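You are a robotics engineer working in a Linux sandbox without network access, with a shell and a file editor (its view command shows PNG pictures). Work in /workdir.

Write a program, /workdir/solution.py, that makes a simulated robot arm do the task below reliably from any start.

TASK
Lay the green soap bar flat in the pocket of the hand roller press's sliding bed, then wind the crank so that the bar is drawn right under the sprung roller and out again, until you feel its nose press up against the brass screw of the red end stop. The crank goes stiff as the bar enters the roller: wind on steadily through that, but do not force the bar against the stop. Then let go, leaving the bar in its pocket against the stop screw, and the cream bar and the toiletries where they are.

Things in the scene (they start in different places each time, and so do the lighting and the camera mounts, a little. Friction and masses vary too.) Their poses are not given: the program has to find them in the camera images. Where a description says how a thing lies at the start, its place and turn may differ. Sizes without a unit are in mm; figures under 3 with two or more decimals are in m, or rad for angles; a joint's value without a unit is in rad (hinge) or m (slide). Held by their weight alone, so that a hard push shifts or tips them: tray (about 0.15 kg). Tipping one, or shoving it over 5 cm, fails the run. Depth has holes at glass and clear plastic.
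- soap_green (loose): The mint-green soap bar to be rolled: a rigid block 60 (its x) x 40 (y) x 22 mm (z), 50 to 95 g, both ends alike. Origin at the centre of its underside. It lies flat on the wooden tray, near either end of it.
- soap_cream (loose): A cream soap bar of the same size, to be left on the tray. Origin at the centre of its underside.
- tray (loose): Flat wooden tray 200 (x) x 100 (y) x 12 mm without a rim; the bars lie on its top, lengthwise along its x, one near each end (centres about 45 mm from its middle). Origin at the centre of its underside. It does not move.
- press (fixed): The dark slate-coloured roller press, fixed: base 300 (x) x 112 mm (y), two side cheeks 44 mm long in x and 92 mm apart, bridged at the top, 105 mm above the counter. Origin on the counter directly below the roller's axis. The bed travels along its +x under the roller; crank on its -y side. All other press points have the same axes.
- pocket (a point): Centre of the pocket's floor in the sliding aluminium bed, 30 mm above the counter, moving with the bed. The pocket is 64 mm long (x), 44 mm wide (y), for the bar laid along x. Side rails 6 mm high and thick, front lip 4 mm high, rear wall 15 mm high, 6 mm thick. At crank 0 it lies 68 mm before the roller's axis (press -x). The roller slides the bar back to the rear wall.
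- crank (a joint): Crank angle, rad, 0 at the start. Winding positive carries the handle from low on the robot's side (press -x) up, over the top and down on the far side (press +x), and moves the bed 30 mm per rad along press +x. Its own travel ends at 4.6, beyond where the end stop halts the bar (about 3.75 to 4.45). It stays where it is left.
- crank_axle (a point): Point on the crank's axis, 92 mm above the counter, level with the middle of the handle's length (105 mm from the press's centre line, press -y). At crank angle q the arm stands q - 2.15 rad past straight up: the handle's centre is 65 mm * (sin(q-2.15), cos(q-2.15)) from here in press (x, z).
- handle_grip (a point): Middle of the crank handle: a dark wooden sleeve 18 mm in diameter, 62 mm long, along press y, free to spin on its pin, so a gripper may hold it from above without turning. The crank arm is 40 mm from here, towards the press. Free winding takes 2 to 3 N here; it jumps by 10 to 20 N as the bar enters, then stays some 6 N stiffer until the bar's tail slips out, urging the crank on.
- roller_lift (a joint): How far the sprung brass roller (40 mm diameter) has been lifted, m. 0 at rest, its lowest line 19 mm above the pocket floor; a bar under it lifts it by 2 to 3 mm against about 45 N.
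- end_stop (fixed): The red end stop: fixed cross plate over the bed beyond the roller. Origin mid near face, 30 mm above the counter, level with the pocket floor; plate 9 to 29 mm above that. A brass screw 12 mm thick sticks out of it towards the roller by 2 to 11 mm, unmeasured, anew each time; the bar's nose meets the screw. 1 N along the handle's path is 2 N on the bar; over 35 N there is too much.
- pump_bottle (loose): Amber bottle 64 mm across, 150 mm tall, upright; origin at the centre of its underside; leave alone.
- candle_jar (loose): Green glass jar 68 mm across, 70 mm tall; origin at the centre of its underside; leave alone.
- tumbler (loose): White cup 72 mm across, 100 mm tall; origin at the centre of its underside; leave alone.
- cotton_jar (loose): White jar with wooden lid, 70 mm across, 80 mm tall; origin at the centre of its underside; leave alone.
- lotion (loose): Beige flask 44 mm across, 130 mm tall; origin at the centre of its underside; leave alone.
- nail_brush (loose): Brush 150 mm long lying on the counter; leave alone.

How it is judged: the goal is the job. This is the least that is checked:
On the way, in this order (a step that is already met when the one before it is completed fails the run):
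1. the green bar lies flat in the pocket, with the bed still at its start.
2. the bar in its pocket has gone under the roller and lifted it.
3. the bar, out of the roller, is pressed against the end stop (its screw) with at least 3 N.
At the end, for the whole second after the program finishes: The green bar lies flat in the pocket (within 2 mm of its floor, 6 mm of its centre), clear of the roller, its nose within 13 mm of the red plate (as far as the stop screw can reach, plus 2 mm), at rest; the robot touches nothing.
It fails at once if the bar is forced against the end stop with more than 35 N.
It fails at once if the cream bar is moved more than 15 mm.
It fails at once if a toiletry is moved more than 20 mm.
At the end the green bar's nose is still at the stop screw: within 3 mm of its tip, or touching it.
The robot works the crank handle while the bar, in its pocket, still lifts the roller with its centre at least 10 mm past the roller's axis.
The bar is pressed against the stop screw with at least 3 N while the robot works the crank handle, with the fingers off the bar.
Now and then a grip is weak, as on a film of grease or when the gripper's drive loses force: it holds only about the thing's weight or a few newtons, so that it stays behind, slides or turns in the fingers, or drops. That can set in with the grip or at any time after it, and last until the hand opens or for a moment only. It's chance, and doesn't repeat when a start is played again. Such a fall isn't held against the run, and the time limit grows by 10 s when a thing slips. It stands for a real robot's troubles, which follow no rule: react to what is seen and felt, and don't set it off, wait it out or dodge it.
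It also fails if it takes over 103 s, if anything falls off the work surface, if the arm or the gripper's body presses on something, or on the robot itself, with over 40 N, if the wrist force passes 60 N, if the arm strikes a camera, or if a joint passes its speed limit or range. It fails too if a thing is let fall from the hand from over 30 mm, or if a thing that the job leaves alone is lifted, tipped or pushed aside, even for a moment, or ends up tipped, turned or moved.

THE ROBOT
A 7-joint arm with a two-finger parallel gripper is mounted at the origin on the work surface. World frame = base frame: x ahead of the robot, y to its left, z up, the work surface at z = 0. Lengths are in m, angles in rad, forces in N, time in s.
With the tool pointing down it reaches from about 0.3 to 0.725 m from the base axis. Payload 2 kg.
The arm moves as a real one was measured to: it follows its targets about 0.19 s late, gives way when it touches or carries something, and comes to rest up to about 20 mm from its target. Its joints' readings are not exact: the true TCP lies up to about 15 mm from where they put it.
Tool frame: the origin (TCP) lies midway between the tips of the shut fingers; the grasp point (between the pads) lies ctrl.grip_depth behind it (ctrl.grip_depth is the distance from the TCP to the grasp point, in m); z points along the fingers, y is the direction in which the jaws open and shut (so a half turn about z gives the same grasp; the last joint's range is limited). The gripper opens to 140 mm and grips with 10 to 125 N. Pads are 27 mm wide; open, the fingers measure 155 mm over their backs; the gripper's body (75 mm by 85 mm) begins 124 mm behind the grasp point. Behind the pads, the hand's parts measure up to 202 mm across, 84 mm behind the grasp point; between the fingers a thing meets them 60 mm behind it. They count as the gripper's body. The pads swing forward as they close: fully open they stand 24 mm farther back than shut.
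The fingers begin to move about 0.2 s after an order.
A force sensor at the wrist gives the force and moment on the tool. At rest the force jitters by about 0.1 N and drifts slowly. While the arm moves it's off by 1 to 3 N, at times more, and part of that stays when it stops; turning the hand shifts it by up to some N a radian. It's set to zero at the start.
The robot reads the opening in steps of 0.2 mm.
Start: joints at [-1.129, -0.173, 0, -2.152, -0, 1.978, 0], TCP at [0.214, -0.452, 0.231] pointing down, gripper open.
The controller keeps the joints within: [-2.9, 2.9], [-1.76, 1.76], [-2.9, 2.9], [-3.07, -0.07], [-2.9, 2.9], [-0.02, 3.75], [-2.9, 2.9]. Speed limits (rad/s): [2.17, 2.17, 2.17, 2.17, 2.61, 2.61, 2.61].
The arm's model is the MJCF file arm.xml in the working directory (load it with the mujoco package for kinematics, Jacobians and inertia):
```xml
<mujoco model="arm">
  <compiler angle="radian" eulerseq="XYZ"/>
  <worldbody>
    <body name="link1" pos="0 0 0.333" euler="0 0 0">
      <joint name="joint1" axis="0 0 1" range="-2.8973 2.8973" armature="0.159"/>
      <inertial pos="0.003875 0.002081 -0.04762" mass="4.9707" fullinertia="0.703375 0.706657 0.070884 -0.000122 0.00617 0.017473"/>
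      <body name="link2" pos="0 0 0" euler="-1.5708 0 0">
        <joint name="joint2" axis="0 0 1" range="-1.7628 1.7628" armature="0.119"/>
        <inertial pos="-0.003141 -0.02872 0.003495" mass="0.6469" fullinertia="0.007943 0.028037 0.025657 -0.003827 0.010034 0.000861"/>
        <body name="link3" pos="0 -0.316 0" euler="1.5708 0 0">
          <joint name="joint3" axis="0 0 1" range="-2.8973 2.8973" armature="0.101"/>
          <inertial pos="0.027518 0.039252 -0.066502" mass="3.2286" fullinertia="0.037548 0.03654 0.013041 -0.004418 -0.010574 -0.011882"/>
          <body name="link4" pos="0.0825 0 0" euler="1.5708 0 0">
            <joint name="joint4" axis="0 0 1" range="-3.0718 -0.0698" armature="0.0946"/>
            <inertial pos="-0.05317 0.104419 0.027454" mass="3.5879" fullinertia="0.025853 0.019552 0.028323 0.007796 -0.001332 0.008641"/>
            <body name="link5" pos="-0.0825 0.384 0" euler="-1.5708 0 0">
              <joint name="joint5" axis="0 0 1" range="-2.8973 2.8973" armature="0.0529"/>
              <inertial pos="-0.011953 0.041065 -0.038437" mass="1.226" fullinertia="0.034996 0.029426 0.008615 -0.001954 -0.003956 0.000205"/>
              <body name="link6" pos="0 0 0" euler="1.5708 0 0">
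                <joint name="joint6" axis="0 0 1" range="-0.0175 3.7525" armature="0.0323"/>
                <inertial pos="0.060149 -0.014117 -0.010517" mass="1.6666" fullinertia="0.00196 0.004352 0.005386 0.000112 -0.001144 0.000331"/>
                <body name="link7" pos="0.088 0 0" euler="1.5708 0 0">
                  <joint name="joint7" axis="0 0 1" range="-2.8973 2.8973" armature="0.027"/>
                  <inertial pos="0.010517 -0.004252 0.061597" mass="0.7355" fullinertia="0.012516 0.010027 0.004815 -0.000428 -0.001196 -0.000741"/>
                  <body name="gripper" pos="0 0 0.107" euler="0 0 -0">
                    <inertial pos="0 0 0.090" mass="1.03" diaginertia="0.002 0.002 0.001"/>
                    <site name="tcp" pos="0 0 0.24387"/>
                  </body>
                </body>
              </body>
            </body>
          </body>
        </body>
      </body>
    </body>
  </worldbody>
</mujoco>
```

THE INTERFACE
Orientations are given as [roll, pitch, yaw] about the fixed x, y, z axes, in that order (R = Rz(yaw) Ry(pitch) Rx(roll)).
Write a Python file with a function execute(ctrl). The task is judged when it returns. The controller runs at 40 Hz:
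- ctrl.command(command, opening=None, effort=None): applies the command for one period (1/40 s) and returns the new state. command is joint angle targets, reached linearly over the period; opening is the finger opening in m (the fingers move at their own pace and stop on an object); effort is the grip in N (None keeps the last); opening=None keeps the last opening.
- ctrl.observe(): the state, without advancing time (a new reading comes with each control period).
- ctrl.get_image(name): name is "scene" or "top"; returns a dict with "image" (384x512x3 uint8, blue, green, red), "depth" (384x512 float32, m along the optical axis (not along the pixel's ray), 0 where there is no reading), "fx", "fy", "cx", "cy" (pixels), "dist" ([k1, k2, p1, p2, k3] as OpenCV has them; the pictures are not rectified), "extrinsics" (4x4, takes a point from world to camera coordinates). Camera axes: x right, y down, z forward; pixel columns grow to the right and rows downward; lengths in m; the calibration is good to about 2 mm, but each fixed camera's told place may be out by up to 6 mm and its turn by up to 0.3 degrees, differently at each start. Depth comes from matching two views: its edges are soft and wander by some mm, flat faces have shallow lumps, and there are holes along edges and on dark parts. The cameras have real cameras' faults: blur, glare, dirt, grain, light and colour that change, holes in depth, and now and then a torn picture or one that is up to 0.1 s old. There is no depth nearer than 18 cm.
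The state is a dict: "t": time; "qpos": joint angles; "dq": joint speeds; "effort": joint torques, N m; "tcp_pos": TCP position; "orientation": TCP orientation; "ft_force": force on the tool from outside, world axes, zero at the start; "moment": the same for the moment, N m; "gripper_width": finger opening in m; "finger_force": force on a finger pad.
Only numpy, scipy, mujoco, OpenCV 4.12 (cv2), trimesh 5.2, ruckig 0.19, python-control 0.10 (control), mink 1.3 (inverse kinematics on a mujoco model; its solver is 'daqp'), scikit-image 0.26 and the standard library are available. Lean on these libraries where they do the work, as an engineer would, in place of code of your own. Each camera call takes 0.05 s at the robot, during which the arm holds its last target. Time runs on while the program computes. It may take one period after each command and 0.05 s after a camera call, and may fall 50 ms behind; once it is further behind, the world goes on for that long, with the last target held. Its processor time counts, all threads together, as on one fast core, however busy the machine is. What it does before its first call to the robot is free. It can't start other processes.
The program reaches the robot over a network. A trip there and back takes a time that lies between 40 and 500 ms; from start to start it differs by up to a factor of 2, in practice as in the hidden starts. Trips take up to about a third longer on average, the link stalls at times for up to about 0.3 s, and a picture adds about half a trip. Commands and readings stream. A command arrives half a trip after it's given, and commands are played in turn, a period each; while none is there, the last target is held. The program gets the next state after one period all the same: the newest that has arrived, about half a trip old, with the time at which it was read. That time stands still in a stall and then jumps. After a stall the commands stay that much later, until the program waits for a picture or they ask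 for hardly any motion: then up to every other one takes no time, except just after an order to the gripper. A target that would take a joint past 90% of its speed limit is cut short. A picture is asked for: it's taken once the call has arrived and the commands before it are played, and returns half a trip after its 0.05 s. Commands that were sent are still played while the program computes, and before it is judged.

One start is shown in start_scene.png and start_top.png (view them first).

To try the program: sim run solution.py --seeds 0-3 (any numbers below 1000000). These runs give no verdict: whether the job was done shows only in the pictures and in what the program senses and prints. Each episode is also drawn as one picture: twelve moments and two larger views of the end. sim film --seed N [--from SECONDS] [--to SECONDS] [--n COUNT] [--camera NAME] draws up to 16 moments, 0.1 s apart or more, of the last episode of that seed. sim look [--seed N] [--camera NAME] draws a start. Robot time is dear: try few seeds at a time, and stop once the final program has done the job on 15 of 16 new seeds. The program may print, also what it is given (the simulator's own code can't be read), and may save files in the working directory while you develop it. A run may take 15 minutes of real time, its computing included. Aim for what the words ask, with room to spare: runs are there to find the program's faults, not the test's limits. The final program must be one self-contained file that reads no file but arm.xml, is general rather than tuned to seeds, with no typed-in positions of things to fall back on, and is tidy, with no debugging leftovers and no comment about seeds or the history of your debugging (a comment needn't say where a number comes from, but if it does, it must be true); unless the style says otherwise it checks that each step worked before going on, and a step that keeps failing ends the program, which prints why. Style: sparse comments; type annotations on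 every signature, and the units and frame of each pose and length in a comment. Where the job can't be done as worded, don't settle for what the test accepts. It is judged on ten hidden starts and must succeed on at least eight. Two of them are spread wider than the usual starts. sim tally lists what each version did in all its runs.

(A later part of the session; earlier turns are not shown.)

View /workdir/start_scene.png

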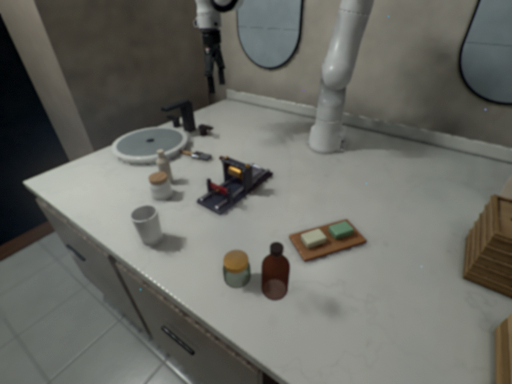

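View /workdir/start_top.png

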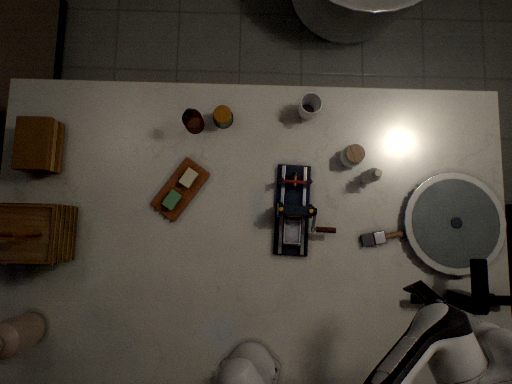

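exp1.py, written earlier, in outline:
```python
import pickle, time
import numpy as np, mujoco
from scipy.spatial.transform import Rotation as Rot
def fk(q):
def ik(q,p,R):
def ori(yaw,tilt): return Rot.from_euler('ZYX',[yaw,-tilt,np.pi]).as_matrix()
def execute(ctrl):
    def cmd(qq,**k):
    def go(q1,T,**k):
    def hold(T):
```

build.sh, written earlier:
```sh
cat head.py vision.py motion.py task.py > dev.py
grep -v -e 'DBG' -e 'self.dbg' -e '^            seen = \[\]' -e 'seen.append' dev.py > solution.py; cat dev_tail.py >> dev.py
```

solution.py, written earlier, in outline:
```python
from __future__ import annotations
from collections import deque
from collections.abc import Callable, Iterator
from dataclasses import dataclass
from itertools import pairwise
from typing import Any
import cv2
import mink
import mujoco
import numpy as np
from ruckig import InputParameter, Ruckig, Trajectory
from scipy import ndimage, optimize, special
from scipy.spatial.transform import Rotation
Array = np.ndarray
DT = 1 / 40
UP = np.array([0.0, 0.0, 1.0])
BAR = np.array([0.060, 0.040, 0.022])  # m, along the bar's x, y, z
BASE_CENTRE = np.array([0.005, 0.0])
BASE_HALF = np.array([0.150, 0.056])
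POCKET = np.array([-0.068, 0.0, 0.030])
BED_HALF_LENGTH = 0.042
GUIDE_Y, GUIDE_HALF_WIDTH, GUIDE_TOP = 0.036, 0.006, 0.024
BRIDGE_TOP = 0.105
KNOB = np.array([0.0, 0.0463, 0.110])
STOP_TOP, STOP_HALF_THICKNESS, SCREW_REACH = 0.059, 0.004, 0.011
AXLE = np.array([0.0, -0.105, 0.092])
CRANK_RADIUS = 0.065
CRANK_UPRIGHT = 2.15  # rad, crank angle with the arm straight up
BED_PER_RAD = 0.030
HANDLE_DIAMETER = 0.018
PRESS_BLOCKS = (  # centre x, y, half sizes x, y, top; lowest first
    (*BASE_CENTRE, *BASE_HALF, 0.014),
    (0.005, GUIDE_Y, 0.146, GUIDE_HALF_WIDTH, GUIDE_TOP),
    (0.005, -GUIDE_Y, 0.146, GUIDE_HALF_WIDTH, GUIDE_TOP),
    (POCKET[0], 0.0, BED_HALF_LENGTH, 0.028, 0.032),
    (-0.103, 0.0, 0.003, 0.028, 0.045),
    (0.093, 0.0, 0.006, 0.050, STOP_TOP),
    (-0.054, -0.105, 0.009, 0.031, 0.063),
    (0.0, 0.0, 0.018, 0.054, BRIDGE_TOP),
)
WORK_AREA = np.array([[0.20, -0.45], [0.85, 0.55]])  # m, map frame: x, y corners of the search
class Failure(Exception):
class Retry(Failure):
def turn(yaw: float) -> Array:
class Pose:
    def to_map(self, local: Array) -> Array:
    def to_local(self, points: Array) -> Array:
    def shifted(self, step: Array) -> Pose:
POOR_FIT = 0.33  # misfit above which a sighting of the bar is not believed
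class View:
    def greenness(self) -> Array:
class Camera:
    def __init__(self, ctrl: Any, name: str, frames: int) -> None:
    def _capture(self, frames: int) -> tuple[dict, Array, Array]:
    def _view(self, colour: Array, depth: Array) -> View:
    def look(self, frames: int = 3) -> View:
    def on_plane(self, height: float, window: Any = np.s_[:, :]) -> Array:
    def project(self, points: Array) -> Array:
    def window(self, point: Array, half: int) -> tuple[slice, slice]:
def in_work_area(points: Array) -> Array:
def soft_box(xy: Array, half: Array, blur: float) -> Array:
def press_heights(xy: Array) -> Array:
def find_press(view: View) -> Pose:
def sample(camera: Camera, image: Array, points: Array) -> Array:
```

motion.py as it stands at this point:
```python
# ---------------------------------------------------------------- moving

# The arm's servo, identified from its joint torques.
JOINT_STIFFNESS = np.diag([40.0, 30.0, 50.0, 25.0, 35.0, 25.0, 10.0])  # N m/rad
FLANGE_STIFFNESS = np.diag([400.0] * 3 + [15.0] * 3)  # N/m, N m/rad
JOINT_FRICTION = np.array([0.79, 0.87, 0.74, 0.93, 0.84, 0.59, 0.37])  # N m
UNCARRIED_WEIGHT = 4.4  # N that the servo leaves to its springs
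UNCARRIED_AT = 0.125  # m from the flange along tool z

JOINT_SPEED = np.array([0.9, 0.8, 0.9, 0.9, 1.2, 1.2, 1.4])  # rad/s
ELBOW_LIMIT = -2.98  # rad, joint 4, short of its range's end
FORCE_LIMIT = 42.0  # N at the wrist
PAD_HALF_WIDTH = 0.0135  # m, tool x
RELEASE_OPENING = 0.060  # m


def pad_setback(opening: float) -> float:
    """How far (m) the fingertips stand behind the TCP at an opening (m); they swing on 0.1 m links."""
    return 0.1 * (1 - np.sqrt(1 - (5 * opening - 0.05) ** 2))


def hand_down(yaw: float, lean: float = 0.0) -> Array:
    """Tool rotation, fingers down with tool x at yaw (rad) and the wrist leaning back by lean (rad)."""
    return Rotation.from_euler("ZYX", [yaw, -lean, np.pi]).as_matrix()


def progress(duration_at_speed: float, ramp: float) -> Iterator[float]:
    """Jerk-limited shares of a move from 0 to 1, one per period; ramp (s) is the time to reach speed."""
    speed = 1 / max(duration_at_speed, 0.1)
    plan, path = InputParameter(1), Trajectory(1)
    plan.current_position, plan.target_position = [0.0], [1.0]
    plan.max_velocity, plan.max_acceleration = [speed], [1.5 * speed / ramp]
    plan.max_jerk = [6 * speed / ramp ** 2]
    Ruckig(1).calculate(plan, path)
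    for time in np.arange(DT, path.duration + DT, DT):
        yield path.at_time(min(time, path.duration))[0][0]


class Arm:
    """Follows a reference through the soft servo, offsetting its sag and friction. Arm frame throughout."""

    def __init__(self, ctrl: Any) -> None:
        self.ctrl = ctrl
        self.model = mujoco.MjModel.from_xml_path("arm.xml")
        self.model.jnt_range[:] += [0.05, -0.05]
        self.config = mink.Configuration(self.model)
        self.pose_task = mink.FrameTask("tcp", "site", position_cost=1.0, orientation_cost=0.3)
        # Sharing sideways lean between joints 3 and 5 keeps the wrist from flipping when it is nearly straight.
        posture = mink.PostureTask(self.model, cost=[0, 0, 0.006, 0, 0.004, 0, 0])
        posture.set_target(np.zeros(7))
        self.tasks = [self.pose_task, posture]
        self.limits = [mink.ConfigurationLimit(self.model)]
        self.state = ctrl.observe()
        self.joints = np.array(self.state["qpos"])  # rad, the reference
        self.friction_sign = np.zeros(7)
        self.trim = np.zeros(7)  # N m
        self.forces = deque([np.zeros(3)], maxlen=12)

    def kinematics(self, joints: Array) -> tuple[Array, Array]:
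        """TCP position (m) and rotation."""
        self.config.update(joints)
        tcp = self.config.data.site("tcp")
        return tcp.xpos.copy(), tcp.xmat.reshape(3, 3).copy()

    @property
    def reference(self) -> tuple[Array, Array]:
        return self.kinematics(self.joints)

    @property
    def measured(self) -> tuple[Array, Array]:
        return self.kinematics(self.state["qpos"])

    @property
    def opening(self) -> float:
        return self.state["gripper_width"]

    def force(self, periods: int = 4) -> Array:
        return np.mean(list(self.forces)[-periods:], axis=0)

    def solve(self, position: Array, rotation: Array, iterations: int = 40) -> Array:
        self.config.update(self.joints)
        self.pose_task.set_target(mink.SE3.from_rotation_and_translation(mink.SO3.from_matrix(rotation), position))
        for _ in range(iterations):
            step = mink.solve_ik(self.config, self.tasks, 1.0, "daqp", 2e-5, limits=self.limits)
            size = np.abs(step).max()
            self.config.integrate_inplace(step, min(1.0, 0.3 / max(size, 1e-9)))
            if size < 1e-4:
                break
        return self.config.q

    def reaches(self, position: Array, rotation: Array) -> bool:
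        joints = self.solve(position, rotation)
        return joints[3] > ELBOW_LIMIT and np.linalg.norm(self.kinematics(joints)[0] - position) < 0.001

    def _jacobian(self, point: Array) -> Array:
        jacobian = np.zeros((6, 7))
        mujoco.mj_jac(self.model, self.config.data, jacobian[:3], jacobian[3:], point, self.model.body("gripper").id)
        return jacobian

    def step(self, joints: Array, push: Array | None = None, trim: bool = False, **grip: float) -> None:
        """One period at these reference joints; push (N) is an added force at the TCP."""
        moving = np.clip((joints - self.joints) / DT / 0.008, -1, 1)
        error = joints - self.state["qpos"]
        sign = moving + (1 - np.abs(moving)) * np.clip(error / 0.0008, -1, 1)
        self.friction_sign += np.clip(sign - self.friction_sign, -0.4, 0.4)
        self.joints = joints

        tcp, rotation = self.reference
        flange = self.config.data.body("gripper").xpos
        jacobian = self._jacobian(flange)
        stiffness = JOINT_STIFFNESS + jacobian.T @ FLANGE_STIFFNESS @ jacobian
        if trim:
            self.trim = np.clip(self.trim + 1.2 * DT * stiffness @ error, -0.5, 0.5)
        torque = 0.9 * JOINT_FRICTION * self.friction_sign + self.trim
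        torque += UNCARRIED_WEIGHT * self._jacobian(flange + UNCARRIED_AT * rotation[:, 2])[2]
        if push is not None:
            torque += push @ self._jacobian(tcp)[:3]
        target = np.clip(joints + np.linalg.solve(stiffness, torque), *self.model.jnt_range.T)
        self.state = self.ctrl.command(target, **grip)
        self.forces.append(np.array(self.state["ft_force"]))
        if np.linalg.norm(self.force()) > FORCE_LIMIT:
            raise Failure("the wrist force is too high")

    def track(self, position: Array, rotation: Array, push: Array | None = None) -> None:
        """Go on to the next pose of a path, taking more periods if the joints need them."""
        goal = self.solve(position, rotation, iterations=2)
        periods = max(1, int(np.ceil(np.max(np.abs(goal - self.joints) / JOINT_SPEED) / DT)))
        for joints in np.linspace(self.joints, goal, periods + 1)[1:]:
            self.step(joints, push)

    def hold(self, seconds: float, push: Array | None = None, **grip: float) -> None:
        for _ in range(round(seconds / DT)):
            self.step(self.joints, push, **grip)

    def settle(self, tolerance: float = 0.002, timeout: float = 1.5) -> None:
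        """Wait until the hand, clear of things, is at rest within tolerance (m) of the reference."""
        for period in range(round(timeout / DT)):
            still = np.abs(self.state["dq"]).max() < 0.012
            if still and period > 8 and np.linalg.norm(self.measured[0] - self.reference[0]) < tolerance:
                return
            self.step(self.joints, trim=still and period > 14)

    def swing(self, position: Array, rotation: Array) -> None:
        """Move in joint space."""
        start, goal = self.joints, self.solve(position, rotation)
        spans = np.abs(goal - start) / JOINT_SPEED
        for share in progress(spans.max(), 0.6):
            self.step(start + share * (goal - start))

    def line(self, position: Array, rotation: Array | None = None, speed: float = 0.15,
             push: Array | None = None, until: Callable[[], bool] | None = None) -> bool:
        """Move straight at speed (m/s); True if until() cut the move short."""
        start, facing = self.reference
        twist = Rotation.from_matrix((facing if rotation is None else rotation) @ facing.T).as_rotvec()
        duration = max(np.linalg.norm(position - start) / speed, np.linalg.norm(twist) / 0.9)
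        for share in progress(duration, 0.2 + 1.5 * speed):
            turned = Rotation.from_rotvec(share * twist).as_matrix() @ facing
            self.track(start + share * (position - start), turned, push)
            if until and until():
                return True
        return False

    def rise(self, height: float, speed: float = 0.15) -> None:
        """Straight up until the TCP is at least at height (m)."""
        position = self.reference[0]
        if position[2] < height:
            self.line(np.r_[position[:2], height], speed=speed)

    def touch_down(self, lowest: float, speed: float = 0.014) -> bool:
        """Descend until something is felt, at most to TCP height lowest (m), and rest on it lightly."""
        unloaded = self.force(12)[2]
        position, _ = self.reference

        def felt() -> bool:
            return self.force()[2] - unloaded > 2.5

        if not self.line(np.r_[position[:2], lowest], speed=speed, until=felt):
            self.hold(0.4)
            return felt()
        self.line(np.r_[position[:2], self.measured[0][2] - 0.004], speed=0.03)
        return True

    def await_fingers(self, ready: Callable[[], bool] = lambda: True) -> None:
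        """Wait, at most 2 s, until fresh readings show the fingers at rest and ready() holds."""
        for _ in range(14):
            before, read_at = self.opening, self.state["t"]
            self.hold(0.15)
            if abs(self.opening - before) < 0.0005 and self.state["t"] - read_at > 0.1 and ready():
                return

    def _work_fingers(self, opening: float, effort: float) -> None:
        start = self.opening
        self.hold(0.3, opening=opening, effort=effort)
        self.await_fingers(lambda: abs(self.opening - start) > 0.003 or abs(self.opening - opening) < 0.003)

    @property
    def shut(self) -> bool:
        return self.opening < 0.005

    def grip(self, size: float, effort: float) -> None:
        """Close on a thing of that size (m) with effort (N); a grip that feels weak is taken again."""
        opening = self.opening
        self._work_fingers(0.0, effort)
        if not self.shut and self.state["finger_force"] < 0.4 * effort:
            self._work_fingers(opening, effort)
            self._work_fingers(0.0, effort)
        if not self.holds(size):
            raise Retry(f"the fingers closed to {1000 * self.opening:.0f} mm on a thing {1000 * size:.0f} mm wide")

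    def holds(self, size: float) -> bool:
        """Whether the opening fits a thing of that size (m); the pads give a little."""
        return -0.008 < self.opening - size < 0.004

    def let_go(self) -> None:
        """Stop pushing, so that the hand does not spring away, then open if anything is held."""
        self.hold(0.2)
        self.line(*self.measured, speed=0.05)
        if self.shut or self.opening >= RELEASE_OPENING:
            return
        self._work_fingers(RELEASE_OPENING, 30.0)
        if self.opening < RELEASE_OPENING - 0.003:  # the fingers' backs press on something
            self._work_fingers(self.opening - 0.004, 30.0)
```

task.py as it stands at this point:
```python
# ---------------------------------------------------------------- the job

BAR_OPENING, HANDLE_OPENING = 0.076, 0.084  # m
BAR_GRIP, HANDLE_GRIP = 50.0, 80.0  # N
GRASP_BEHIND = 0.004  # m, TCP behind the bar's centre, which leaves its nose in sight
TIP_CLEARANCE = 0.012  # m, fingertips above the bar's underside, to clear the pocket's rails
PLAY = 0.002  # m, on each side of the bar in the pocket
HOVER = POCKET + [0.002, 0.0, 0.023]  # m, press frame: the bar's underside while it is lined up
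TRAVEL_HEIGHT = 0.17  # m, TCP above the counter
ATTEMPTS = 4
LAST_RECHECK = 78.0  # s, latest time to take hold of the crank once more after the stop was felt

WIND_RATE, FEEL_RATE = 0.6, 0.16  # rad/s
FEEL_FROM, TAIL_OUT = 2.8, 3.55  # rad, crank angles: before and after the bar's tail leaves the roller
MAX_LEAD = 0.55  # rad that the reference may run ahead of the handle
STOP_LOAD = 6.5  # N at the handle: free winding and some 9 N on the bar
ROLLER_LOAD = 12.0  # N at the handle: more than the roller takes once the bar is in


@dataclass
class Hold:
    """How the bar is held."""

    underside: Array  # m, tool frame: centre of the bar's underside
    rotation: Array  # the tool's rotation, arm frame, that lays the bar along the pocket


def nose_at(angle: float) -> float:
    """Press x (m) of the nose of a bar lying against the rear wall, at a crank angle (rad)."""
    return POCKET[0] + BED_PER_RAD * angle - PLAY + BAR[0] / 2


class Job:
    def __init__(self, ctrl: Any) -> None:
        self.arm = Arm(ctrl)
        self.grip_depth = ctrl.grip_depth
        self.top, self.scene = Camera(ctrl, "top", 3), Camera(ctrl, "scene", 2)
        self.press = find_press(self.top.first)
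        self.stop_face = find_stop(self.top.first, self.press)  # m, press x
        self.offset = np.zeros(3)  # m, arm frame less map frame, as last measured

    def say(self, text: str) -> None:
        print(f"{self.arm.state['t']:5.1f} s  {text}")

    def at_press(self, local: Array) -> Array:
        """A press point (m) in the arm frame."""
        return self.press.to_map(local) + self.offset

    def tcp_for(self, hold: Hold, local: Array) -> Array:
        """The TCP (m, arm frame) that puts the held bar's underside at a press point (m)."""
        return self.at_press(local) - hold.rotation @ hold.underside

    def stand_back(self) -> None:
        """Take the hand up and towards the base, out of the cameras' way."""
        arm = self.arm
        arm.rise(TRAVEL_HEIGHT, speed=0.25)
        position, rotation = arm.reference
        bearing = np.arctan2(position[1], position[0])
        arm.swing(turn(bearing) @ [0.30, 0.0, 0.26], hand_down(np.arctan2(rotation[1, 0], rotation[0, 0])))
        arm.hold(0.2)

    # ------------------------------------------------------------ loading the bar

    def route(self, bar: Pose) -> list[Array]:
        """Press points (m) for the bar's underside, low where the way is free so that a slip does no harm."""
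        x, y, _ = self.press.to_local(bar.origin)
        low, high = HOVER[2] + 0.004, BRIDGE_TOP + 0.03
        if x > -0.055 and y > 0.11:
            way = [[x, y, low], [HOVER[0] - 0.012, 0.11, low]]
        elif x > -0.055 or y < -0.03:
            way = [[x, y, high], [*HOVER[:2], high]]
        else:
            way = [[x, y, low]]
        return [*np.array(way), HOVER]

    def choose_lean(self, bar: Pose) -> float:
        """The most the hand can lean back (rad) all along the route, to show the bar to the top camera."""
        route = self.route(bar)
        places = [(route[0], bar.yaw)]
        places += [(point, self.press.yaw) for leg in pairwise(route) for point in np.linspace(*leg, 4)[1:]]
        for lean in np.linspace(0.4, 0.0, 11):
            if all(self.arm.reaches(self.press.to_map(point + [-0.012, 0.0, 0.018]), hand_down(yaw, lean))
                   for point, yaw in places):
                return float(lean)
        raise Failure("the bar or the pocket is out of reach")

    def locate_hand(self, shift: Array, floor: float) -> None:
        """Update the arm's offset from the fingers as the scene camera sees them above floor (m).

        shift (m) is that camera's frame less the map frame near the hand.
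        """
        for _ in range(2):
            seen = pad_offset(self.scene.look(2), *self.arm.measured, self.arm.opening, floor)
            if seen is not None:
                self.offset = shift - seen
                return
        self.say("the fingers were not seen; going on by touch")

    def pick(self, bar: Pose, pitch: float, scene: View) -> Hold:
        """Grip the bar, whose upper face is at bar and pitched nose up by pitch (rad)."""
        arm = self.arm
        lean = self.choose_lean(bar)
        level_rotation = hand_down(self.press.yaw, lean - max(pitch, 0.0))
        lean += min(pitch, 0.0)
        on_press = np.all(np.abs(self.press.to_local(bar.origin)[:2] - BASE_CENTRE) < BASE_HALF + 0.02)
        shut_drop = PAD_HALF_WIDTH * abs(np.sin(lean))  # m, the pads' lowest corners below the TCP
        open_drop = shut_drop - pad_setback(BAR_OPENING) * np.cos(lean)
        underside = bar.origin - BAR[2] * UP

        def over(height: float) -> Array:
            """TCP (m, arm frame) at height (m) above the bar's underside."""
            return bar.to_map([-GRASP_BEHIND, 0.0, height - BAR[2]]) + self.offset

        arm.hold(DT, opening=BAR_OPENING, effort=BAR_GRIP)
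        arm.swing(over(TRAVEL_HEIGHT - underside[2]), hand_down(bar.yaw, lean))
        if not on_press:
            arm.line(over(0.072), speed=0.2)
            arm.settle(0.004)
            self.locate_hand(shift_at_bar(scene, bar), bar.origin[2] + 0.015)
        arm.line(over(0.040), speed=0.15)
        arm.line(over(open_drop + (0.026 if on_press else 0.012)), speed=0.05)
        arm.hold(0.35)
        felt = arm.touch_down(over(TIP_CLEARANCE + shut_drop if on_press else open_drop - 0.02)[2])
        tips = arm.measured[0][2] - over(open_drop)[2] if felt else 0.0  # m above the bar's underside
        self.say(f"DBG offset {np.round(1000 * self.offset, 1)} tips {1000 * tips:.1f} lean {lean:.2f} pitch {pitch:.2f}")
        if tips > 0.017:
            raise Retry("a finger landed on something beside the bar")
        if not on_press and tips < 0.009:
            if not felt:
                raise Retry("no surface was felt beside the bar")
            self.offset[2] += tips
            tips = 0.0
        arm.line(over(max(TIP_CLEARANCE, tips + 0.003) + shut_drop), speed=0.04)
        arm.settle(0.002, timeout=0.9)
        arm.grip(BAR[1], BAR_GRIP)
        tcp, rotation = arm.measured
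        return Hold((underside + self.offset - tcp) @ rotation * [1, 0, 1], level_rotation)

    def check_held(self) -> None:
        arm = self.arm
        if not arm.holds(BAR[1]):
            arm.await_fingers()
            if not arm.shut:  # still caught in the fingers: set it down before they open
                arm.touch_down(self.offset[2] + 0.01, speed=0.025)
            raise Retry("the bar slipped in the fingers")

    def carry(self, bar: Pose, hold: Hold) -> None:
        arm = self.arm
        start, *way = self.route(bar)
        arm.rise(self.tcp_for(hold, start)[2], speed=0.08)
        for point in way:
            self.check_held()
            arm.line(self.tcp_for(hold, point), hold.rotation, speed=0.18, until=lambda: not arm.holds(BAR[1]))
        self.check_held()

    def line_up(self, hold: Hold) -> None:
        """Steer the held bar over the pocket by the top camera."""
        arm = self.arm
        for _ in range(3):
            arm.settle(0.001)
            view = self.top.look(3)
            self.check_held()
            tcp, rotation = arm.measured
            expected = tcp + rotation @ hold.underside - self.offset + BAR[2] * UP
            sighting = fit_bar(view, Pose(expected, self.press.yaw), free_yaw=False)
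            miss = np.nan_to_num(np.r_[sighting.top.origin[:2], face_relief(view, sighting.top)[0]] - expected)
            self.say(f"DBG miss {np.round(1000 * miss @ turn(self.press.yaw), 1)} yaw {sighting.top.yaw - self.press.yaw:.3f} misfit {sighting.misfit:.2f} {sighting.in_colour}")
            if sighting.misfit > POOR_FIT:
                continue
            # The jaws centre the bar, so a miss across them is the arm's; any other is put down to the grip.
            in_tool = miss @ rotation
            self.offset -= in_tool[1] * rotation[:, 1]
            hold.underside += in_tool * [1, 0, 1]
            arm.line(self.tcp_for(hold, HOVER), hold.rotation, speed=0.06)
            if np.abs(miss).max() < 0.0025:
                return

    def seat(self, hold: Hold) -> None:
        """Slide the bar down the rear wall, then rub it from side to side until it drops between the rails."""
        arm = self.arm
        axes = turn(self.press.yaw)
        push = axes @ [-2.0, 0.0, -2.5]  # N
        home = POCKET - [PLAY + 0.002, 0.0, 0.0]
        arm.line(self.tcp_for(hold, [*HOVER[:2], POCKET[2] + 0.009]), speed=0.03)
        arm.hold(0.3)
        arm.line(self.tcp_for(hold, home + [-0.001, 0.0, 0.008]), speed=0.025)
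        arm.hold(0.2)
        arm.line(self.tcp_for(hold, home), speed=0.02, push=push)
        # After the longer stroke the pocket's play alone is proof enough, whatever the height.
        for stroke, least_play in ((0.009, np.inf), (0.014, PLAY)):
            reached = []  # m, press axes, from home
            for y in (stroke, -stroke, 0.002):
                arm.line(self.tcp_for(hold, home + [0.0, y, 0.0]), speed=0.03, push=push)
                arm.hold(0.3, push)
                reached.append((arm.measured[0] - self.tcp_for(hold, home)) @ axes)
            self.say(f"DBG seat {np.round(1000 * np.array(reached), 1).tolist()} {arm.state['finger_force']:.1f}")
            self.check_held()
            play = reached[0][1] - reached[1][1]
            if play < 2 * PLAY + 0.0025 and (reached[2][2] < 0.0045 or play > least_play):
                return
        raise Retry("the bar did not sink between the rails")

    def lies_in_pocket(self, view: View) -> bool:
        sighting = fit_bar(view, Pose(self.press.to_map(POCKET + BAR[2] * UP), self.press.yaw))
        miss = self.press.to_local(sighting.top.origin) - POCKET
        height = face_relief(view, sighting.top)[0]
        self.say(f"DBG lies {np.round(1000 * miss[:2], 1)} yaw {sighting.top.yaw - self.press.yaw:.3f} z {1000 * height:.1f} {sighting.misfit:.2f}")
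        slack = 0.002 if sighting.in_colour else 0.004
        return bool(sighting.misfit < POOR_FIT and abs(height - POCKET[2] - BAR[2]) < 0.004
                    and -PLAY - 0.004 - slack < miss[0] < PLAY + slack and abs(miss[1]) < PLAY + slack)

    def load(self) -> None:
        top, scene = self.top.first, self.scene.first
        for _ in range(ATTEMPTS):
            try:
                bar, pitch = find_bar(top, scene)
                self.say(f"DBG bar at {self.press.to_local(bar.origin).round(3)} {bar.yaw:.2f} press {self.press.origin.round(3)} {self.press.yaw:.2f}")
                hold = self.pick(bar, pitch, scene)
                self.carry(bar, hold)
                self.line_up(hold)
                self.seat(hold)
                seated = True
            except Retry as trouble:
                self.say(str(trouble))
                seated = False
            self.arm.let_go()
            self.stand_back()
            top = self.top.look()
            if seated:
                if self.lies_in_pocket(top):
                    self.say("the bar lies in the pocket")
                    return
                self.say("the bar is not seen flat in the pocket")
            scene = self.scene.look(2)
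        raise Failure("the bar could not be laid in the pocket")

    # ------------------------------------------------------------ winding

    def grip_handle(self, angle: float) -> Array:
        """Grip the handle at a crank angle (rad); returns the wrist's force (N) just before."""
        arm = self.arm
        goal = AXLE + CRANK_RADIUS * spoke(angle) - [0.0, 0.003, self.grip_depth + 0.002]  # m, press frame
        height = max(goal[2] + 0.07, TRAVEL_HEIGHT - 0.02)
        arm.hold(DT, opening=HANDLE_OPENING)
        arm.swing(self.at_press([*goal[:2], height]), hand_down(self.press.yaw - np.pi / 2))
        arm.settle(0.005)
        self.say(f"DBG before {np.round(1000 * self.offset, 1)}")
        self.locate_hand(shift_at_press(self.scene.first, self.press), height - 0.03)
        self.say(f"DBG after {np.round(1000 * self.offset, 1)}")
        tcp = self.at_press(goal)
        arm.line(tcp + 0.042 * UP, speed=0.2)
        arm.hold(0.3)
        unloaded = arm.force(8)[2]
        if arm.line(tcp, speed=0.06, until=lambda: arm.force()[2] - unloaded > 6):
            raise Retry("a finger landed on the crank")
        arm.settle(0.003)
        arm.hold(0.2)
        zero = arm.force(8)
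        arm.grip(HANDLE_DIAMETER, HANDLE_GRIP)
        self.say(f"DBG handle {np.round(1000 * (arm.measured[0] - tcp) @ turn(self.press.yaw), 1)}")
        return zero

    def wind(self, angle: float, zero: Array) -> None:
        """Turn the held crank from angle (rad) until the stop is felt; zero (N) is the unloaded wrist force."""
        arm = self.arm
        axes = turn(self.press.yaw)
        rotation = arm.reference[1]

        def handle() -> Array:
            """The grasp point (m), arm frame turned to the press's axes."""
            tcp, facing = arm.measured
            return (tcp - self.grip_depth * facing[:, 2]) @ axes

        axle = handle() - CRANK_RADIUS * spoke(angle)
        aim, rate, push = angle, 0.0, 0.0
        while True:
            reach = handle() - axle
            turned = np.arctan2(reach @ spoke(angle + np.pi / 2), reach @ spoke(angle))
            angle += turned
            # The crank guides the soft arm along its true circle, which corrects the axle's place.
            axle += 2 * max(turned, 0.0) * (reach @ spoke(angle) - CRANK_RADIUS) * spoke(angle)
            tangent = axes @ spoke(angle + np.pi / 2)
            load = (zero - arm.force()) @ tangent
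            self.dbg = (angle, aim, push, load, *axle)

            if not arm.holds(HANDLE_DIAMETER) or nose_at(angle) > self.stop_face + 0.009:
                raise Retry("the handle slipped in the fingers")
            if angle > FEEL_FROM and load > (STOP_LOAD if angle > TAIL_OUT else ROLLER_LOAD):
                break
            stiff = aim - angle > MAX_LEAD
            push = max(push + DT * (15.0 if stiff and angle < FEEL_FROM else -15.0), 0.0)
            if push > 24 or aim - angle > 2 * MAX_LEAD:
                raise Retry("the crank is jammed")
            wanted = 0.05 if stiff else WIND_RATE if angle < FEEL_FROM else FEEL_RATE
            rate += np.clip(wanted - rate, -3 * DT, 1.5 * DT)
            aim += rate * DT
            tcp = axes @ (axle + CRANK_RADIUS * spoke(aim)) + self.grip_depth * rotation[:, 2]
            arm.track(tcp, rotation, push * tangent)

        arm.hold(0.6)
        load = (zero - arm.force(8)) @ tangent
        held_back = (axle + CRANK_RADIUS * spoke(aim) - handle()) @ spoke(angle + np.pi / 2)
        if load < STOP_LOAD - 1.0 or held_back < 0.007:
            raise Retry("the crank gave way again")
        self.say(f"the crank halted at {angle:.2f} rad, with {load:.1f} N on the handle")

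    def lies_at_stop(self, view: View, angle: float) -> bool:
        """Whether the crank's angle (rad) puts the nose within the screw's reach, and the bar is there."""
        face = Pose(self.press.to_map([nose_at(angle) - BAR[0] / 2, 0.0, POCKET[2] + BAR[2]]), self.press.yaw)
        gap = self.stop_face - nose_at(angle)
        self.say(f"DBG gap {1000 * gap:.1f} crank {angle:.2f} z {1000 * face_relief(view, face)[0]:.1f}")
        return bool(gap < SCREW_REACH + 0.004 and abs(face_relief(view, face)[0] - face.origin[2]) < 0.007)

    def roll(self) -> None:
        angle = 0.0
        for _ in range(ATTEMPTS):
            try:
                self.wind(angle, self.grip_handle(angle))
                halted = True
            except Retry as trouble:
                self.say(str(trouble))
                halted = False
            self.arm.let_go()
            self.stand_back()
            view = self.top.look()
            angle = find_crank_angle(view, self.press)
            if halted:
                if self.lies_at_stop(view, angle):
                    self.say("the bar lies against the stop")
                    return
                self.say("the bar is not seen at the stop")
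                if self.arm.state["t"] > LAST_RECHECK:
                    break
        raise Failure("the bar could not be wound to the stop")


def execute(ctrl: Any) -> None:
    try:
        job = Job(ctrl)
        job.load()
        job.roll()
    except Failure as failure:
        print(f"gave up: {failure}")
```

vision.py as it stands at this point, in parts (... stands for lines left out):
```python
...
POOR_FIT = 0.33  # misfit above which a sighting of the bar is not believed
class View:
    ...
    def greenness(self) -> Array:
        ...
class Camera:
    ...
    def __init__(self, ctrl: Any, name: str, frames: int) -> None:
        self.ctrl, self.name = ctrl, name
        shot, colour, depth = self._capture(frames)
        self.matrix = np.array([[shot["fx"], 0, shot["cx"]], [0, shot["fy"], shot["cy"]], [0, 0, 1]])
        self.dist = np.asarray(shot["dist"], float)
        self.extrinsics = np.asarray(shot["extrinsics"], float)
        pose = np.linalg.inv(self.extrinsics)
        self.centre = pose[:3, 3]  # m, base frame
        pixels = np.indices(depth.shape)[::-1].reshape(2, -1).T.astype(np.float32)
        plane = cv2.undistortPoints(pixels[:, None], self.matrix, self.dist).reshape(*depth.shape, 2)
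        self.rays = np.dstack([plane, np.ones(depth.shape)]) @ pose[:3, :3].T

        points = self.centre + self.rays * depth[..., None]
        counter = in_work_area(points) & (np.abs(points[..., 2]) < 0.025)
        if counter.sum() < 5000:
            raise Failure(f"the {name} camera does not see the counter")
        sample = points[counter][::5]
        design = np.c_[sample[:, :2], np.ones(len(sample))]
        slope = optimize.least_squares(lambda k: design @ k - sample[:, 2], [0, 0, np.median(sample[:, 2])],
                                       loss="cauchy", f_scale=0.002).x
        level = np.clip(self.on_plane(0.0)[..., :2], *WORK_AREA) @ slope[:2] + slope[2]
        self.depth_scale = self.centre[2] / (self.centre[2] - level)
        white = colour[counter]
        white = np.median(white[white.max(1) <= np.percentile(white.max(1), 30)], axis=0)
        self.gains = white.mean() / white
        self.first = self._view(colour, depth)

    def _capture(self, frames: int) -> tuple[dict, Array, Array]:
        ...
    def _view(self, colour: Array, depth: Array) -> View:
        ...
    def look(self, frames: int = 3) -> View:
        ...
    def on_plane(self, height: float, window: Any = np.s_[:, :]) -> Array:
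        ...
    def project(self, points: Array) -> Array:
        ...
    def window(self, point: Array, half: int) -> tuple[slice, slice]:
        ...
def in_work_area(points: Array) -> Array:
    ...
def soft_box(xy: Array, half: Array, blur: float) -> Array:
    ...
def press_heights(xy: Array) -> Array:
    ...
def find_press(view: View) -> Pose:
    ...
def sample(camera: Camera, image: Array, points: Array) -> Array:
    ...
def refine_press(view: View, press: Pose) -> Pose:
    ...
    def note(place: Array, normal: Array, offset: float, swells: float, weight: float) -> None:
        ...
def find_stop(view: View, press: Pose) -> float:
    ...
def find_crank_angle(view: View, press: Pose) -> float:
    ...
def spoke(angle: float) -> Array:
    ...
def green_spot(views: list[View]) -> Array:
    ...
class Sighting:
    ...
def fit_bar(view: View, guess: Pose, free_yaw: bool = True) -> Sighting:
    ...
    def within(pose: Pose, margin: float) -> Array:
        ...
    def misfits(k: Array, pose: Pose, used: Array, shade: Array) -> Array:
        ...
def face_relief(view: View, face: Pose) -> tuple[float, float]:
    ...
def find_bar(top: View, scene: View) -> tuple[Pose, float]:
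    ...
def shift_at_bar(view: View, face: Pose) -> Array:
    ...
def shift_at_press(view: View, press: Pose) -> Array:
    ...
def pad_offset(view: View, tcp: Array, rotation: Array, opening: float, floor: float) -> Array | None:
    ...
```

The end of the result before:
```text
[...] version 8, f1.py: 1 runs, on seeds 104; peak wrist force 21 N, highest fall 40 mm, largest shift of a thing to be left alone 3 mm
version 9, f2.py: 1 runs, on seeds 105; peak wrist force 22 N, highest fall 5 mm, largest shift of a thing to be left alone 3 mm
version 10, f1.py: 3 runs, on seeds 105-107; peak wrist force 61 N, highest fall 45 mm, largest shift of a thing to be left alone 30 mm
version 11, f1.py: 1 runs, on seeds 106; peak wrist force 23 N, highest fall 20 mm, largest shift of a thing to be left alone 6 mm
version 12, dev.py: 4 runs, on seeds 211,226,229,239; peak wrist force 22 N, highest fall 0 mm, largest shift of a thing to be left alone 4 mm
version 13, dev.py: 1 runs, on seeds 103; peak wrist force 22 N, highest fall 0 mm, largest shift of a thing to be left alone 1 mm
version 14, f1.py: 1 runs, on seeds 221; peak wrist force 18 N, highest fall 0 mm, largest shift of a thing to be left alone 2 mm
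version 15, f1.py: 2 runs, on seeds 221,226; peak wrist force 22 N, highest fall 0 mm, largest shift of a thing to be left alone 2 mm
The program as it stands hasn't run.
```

```bash
cd /workdir; cat > t8.py <<'E'
import pickle,glob,sys
from solution import *
from exp1 import fk
np.set_printoptions(precision=1,suppress=True,linewidth=160)
for f in sorted(glob.glob('data/run*'))[-int(sys.argv[1]):]:
    R=pickle.load(open(f,'rb'));T=[x[2] for x in R['ims'] if x[0]=='top'];T=T[:len(T)//3*3];S=[x[2] for x in R['ims'] if x[0]=='scene']
    class C:
        def __init__(s,l):s.l=list(l)
        def get_image(s,n):return s.l.pop(0)
    top=Camera(C(T[:3]+T[-3:]),'top',3);sc=Camera(C(S),'scene',2);b,_=find_bar(top.first,sc.first);v=top.look()
    c=max((b.shifted([s*.09,0,0]) for s in(1,-1)),key=lambda p:np.nan_to_num(face_relief(top.first,p)[0]))
    d=[]
    for w in(top.first,v):
        col=w.colour.copy();g=col.mean(2);col[...,1]=g*.8;col[...,0]=col[...,2]=g*.8*.5;d.append(fit_bar(View(top,col,w.points),c).top)
    L=R['log'];ff=np.array([l[2]['finger_force'] for l in L]);P=np.array([l[2]['tcp_pos'] for l in L]);W=np.array([l[2]['gripper_width'] for l in L])
    k=np.argmax(W<.05);i=np.argmin(P[:k,2]);low=np.where(P[:k,2]<P[i,2]+.0006)[0];A=turn(b.yaw)
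    print(f[-9:],'cream',b.to_local(d[1].origin)[:2]*1e3-b.to_local(d[0].origin)[:2]*1e3,round(d[1].yaw-d[0].yaw,3),'tcp slide in touch',((P[low[-1]]-P[low[0]])@A*1e3)[:2],'close',((P[k+10]-P[k-8])@A*1e3))
E
python t8.py 26
```

```text
69.48.pkl cream [1.5 0.3] -0.023 tcp slide in touch [1.8 1.2] close [1.5 0.3 0.9]
67.11.pkl cream [0.3 0.1] -0.005 tcp slide in touch [1.  1.5] close [0.1 0.4 0.3]
56.13.pkl cream [1.4 1.6] -0.009 tcp slide in touch [1.  0.8] close [1.  0.9 0.9]
41.43.pkl cream [ 0.8 -0.3] 0.015 tcp slide in touch [1.1 0. ] close [0.5 0.3 0.5]
14.48.pkl cream [2.7 1. ] -0.008 tcp slide in touch [2.2 0.9] close [1.  0.  0.8]
31.59.pkl cream [0.5 0.2] 0.003 tcp slide in touch [0.8 1.4] close [0.3 0.9 0.5]
18.98.pkl cream [1.  0.1] -0.021 tcp slide in touch [1.4 1.7] close [1.1 1.  0.8]
92.18.pkl cream [2.1 0.5] 0.022 tcp slide in touch [2.3 0.5] close [ 1.  -0.2  0.8]
82.51.pkl cream [2.  0.6] -0.025 tcp slide in touch [1.9 2. ] close [1.3 1.2 1.2]
69.98.pkl cream [2.  0.7] -0.004 tcp slide in touch [1.7 0.7] close [0.9 0.  1. ]
71.97.pkl cream [1.5 0. ] -0.012 tcp slide in touch [1.5 1. ] close [1.2 0.1 0.7]
75.78.pkl cream [1.6 3. ] 0.015 tcp slide in touch [1.8 2.1] close [1.  0.8 1.1]
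79.13.pkl cream [1.3 1.5] 0.006 tcp slide in touch [1.4 1.2] close [0.7 0.5 0.8]
01.53.pkl cream [2.1 0.4] -0.008 tcp slide in touch [1.7 1.2] close [1.6 0.4 0.9]
33.92.pkl cream [2.1 0.3] -0.019 tcp slide in touch [1.4 1.5] close [1.3 1.  0.8]
83.45.pkl cream [0. 0.] 0.0 tcp slide in touch [4.4 1.3] close [1.1 0.1 0.8]
75.79.pkl cream [2.  1.7] -0.004 tcp slide in touch [1.2 1. ] close [1.1 0.6 1.1]
79.41.pkl cream [ 7.  16.4] 0.105 tcp slide in touch [1.5 1.7] close [1.6 1.2 1. ]
88.86.pkl cream [5.3 1.8] 0.009 tcp slide in touch [2.5 0.2] close [1.1 0.1 0.6]
35.31.pkl cream [ 0.1 -0.2] -0.013 tcp slide in touch [0.8 1.3] close [-0.   0.6  0.4]
36.50.pkl cream [2.6 1.7] 0.011 tcp slide in touch [2.6 1.5] close [1.2 0.3 0.7]
36.95.pkl cream [2.6 2.9] 0.001 tcp slide in touch [1.1 2.2] close [0.3 1.3 0.7]
62.06.pkl cream [3.5 0.6] -0.006 tcp slide in touch [1.1 0.4] close [0.3 0.2 0.3]
92.74.pkl cream [0.5 0.4] 0.005 tcp slide in touch [0.5 0.4] close [0.8 0.9 0.9]
98.62.pkl cream [0.5 0.1] -0.019 tcp slide in touch [0.7 1.5] close [0.7 1.9 1.2]
02.66.pkl cream [0.2 0.2] -0.004 tcp slide in touch [0.5 0. ] close [1.5 0.5 0.8]
```

```bash
cd /workdir; python - <<'E'
m=open('motion.py').read()
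m=m.replace('''    def step(self''','''    def _stiffness(self) -> Array:
        jacobian = self._jacobian(self.config.data.body("gripper").xpos)
        return JOINT_STIFFNESS + jacobian.T @ FLANGE_STIFFNESS @ jacobian

    def give(self) -> Array:
        """The way the TCP yields to an upward force, per unit of height; a press along it drags nothing sideways."""
        jacobian = self._jacobian(self.reference[0])[:3]
        compliance = jacobian @ np.linalg.solve(self._stiffness(), jacobian[2])
        return compliance / compliance[2]

    def step(self''')
m=m.replace("""        jacobian = self._jacobian(flange)
        stiffness = JOINT_STIFFNESS + jacobian.T @ FLANGE_STIFFNESS @ jacobian
""","""        stiffness = self._stiffness()
""")
a=m.index('    def touch_down');b=m.index('    def await_fingers')
m=m[:a]+'''    def touch_down(self, goal: Array, speed: float = 0.014) -> bool:
        """Descend towards goal (m) at speed (m/s) until something is felt; False if nothing is."""
        unloaded = self.force(12)[2]

        def felt() -> bool:
            return self.force()[2] - unloaded > 2.0

        if self.line(goal, speed=speed, until=felt):
            return True
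        self.hold(0.4)
        return felt()

'''+m[b:]
m=m.replace("at an opening (m); they swing on 0.1 m links.","at an opening (m), modelled as an arc.")
open('motion.py','w').write(m)
t=open('task.py').read()
a=t.index("        arm.line(over(0.040), speed=0.15)");b=t.index("        tips = arm.measured")
t=t[:a]+'''        arm.line(over(0.042), speed=0.15)
        give = arm.give()
        goal = over(TIP_CLEARANCE + shut_drop if on_press else open_drop)
        arm.line(goal + 0.011 * give, speed=0.05)
        arm.hold(0.4)
        felt = arm.touch_down(goal if on_press else goal - 0.016 * give)
        self.say(f"DBG give {give.round(2)}")
'''+t[b:]
t=t.replace("tips + 0.003","tips + 0.004")
t=t.replace("arm.touch_down(self.offset[2] + 0.01, speed=0.025)","arm.touch_down(np.r_[arm.reference[0][:2], self.offset[2] + 0.01], speed=0.025)")
open('task.py','w').write(t)
v=open('vision.py').read()
v=v.replace("""        sample = points[counter][::5]
        design = np.c_[sample[:, :2], np.ones(len(sample))]
        slope = optimize.least_squares(lambda k: design @ k - sample[:, 2], [0, 0, np.median(sample[:, 2])],""","""        flat = points[counter][::5]
        design = np.c_[flat[:, :2], np.ones(len(flat))]
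        slope = optimize.least_squares(lambda k: design @ k - flat[:, 2], [0, 0, np.median(flat[:, 2])],""")
open('vision.py','w').write(v)
E
sh build.sh; sim run dev.py --seeds 14,101,239; python t8.py 3; sim tally | tail -2
```

```text
seed 14: ran (59.15 s, 0.78 s of it while the program computed)
  peaks (forces smoothed over 0.04 s; joint_speed as a share of its limit): {'wrist_N': 20.9, 'joint_speed': 0.43}
  printed:
      0.0 s  DBG bar at [-0.03   0.557  0.032] 0.25 press [ 0.6   -0.165  0.   ] 0.15
      9.8 s  DBG give [0.45 0.38 1.  ]
      9.8 s  DBG offset [ 4.6 -0.   8.2] tips 0.1 lean 0.40 pitch 0.00
     17.6 s  DBG miss [ 5.6 10.8  3. ] yaw 0.000 misfit 0.07 True
     19.3 s  DBG miss [ 0.8  1.  -0.6] yaw 0.000 misfit 0.07 True
     25.7 s  DBG seat [[1.5, 2.6, -0.2], [1.2, -2.3, 0.0], [1.4, -0.0, -0.2]] 50.2
     29.5 s  DBG lies [-2.8  0.3] yaw 0.001 z 52.5 0.07
     29.5 s  the bar lies in the pocket
     33.2 s  DBG before [  6.4 -11.7   8.4]
     33.2 s  DBG after [  4.2 -16.4  12.9]
     37.1 s  DBG handle [-0.1  0.8  2.4]
     51.7 s  the crank halted at 4.15 rad, with 8.7 N on the handle
     56.9 s  DBG gap 4.0 crank 4.16 z 52.1
     56.9 s  the bar lies against the stop
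    data/run_1799228194.30.pkl
seed 101: ran (57.3 s, 0.68 s of it while the program computed)
  peaks (forces smoothed over 0.04 s; joint_speed as a share of its limit): {'wrist_N': 21.91, 'joint_speed': 0.47}
  printed:
      0.0 s  DBG bar at [-0.118  0.377  0.034] -0.14 press [ 0.594 -0.032  0.   ] 0.04
     10.6 s  DBG give [0.47 0.31 1.  ]
     10.6 s  DBG offset [0.5 5.9 7. ] tips -1.3 lean 0.40 pitch 0.00
     17.4 s  DBG miss [ 0.3  8.8 -0.1] yaw 0.000 misfit 0.09 True
     19.2 s  DBG miss [-0.  -0.6 -0.5] yaw 0.000 misfit 0.08 True
     25.8 s  DBG seat [[0.1, 2.6, -0.2], [0.2, -2.3, 0.0], [0.1, -0.2, -0.2]] 50.7
     29.7 s  DBG lies [-2.8  0.3] yaw -0.004 z 52.2 0.05
     29.7 s  the bar lies in the pocket
     33.1 s  DBG before [ 0.8 -2.3  5.7]
     33.1 s  DBG after [ 4.5 -8.7  5.1]
     37.2 s  DBG handle [0.4 0.7 1.8]
     50.0 s  the crank halted at 3.89 rad, with 9.2 N on the handle
     54.8 s  DBG gap 7.9 crank 3.92 z 50.6
     54.8 s  the bar lies against the stop
    data/run_1799228192.41.pkl
seed 239: ran (59.5 s, 0.93 s of it while the program computed)
  peaks (forces smoothed over 0.04 s; joint_speed as a share of its limit): {'wrist_N': 21.14, 'joint_speed': 0.52}
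  printed:
      0.0 s  DBG bar at [-0.044  0.254  0.035] -0.67 press [ 0.536 -0.094  0.   ] -0.04
     11.1 s  DBG give [0.55 0.11 1.  ]
     11.1 s  DBG offset [ 7.   9.3 11.9] tips -7.3 lean 0.40 pitch 0.00
     18.5 s  DBG miss [ 2.   9.1 -3. ] yaw 0.000 misfit 0.18 False
     20.4 s  DBG miss [-0.7 -0.7 -1.3] yaw 0.000 misfit 0.19 False
     26.9 s  DBG seat [[-1.0, 4.2, 0.7], [-1.2, -0.2, 1.0], [-1.1, 1.0, 0.8]] 54.0
     30.7 s  DBG lies [-3.8  0.1] yaw 0.020 z 52.3 0.17
     30.7 s  the bar lies in the pocket
     34.0 s  DBG before [6.7 1.  4.5]
     34.0 s  DBG after [ 0.1 -0.9  8.2]
     38.2 s  DBG handle [1.8 0.2 2.2]
     52.4 s  the crank halted at 4.08 rad, with 8.9 N on the handle
     57.2 s  DBG gap 8.5 crank 4.10 z 51.8
     57.2 s  the bar lies against the stop
    data/run_1799228192.85.pkl
seed 14 drawn, picture: /workdir/pics/film_35_14.png
seed 101 drawn, picture: /workdir/pics/film_35_101.png
seed 239 drawn, picture: /workdir/pics/film_35_239.png
3 run
92.41.pkl cream [-0.2  0.6] 0.016 tcp slide in touch [0.2 0.4] close [0.9 1.4 1.2]
92.85.pkl cream [0.8 0.8] 0.006 tcp slide in touch [0.2 0.6] close [0.2 1.2 0.6]
94.30.pkl cream [ 0.3 -0.1] 0.004 tcp slide in touch [-0.1  0.1] close [1.2 0.3 1.1]
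version 16, dev.py: 3 runs, on seeds 14,101,239; peak wrist force 22 N, highest fall 0 mm, largest shift of a thing to be left alone 1 mm
The program as it stands hasn't run.
```

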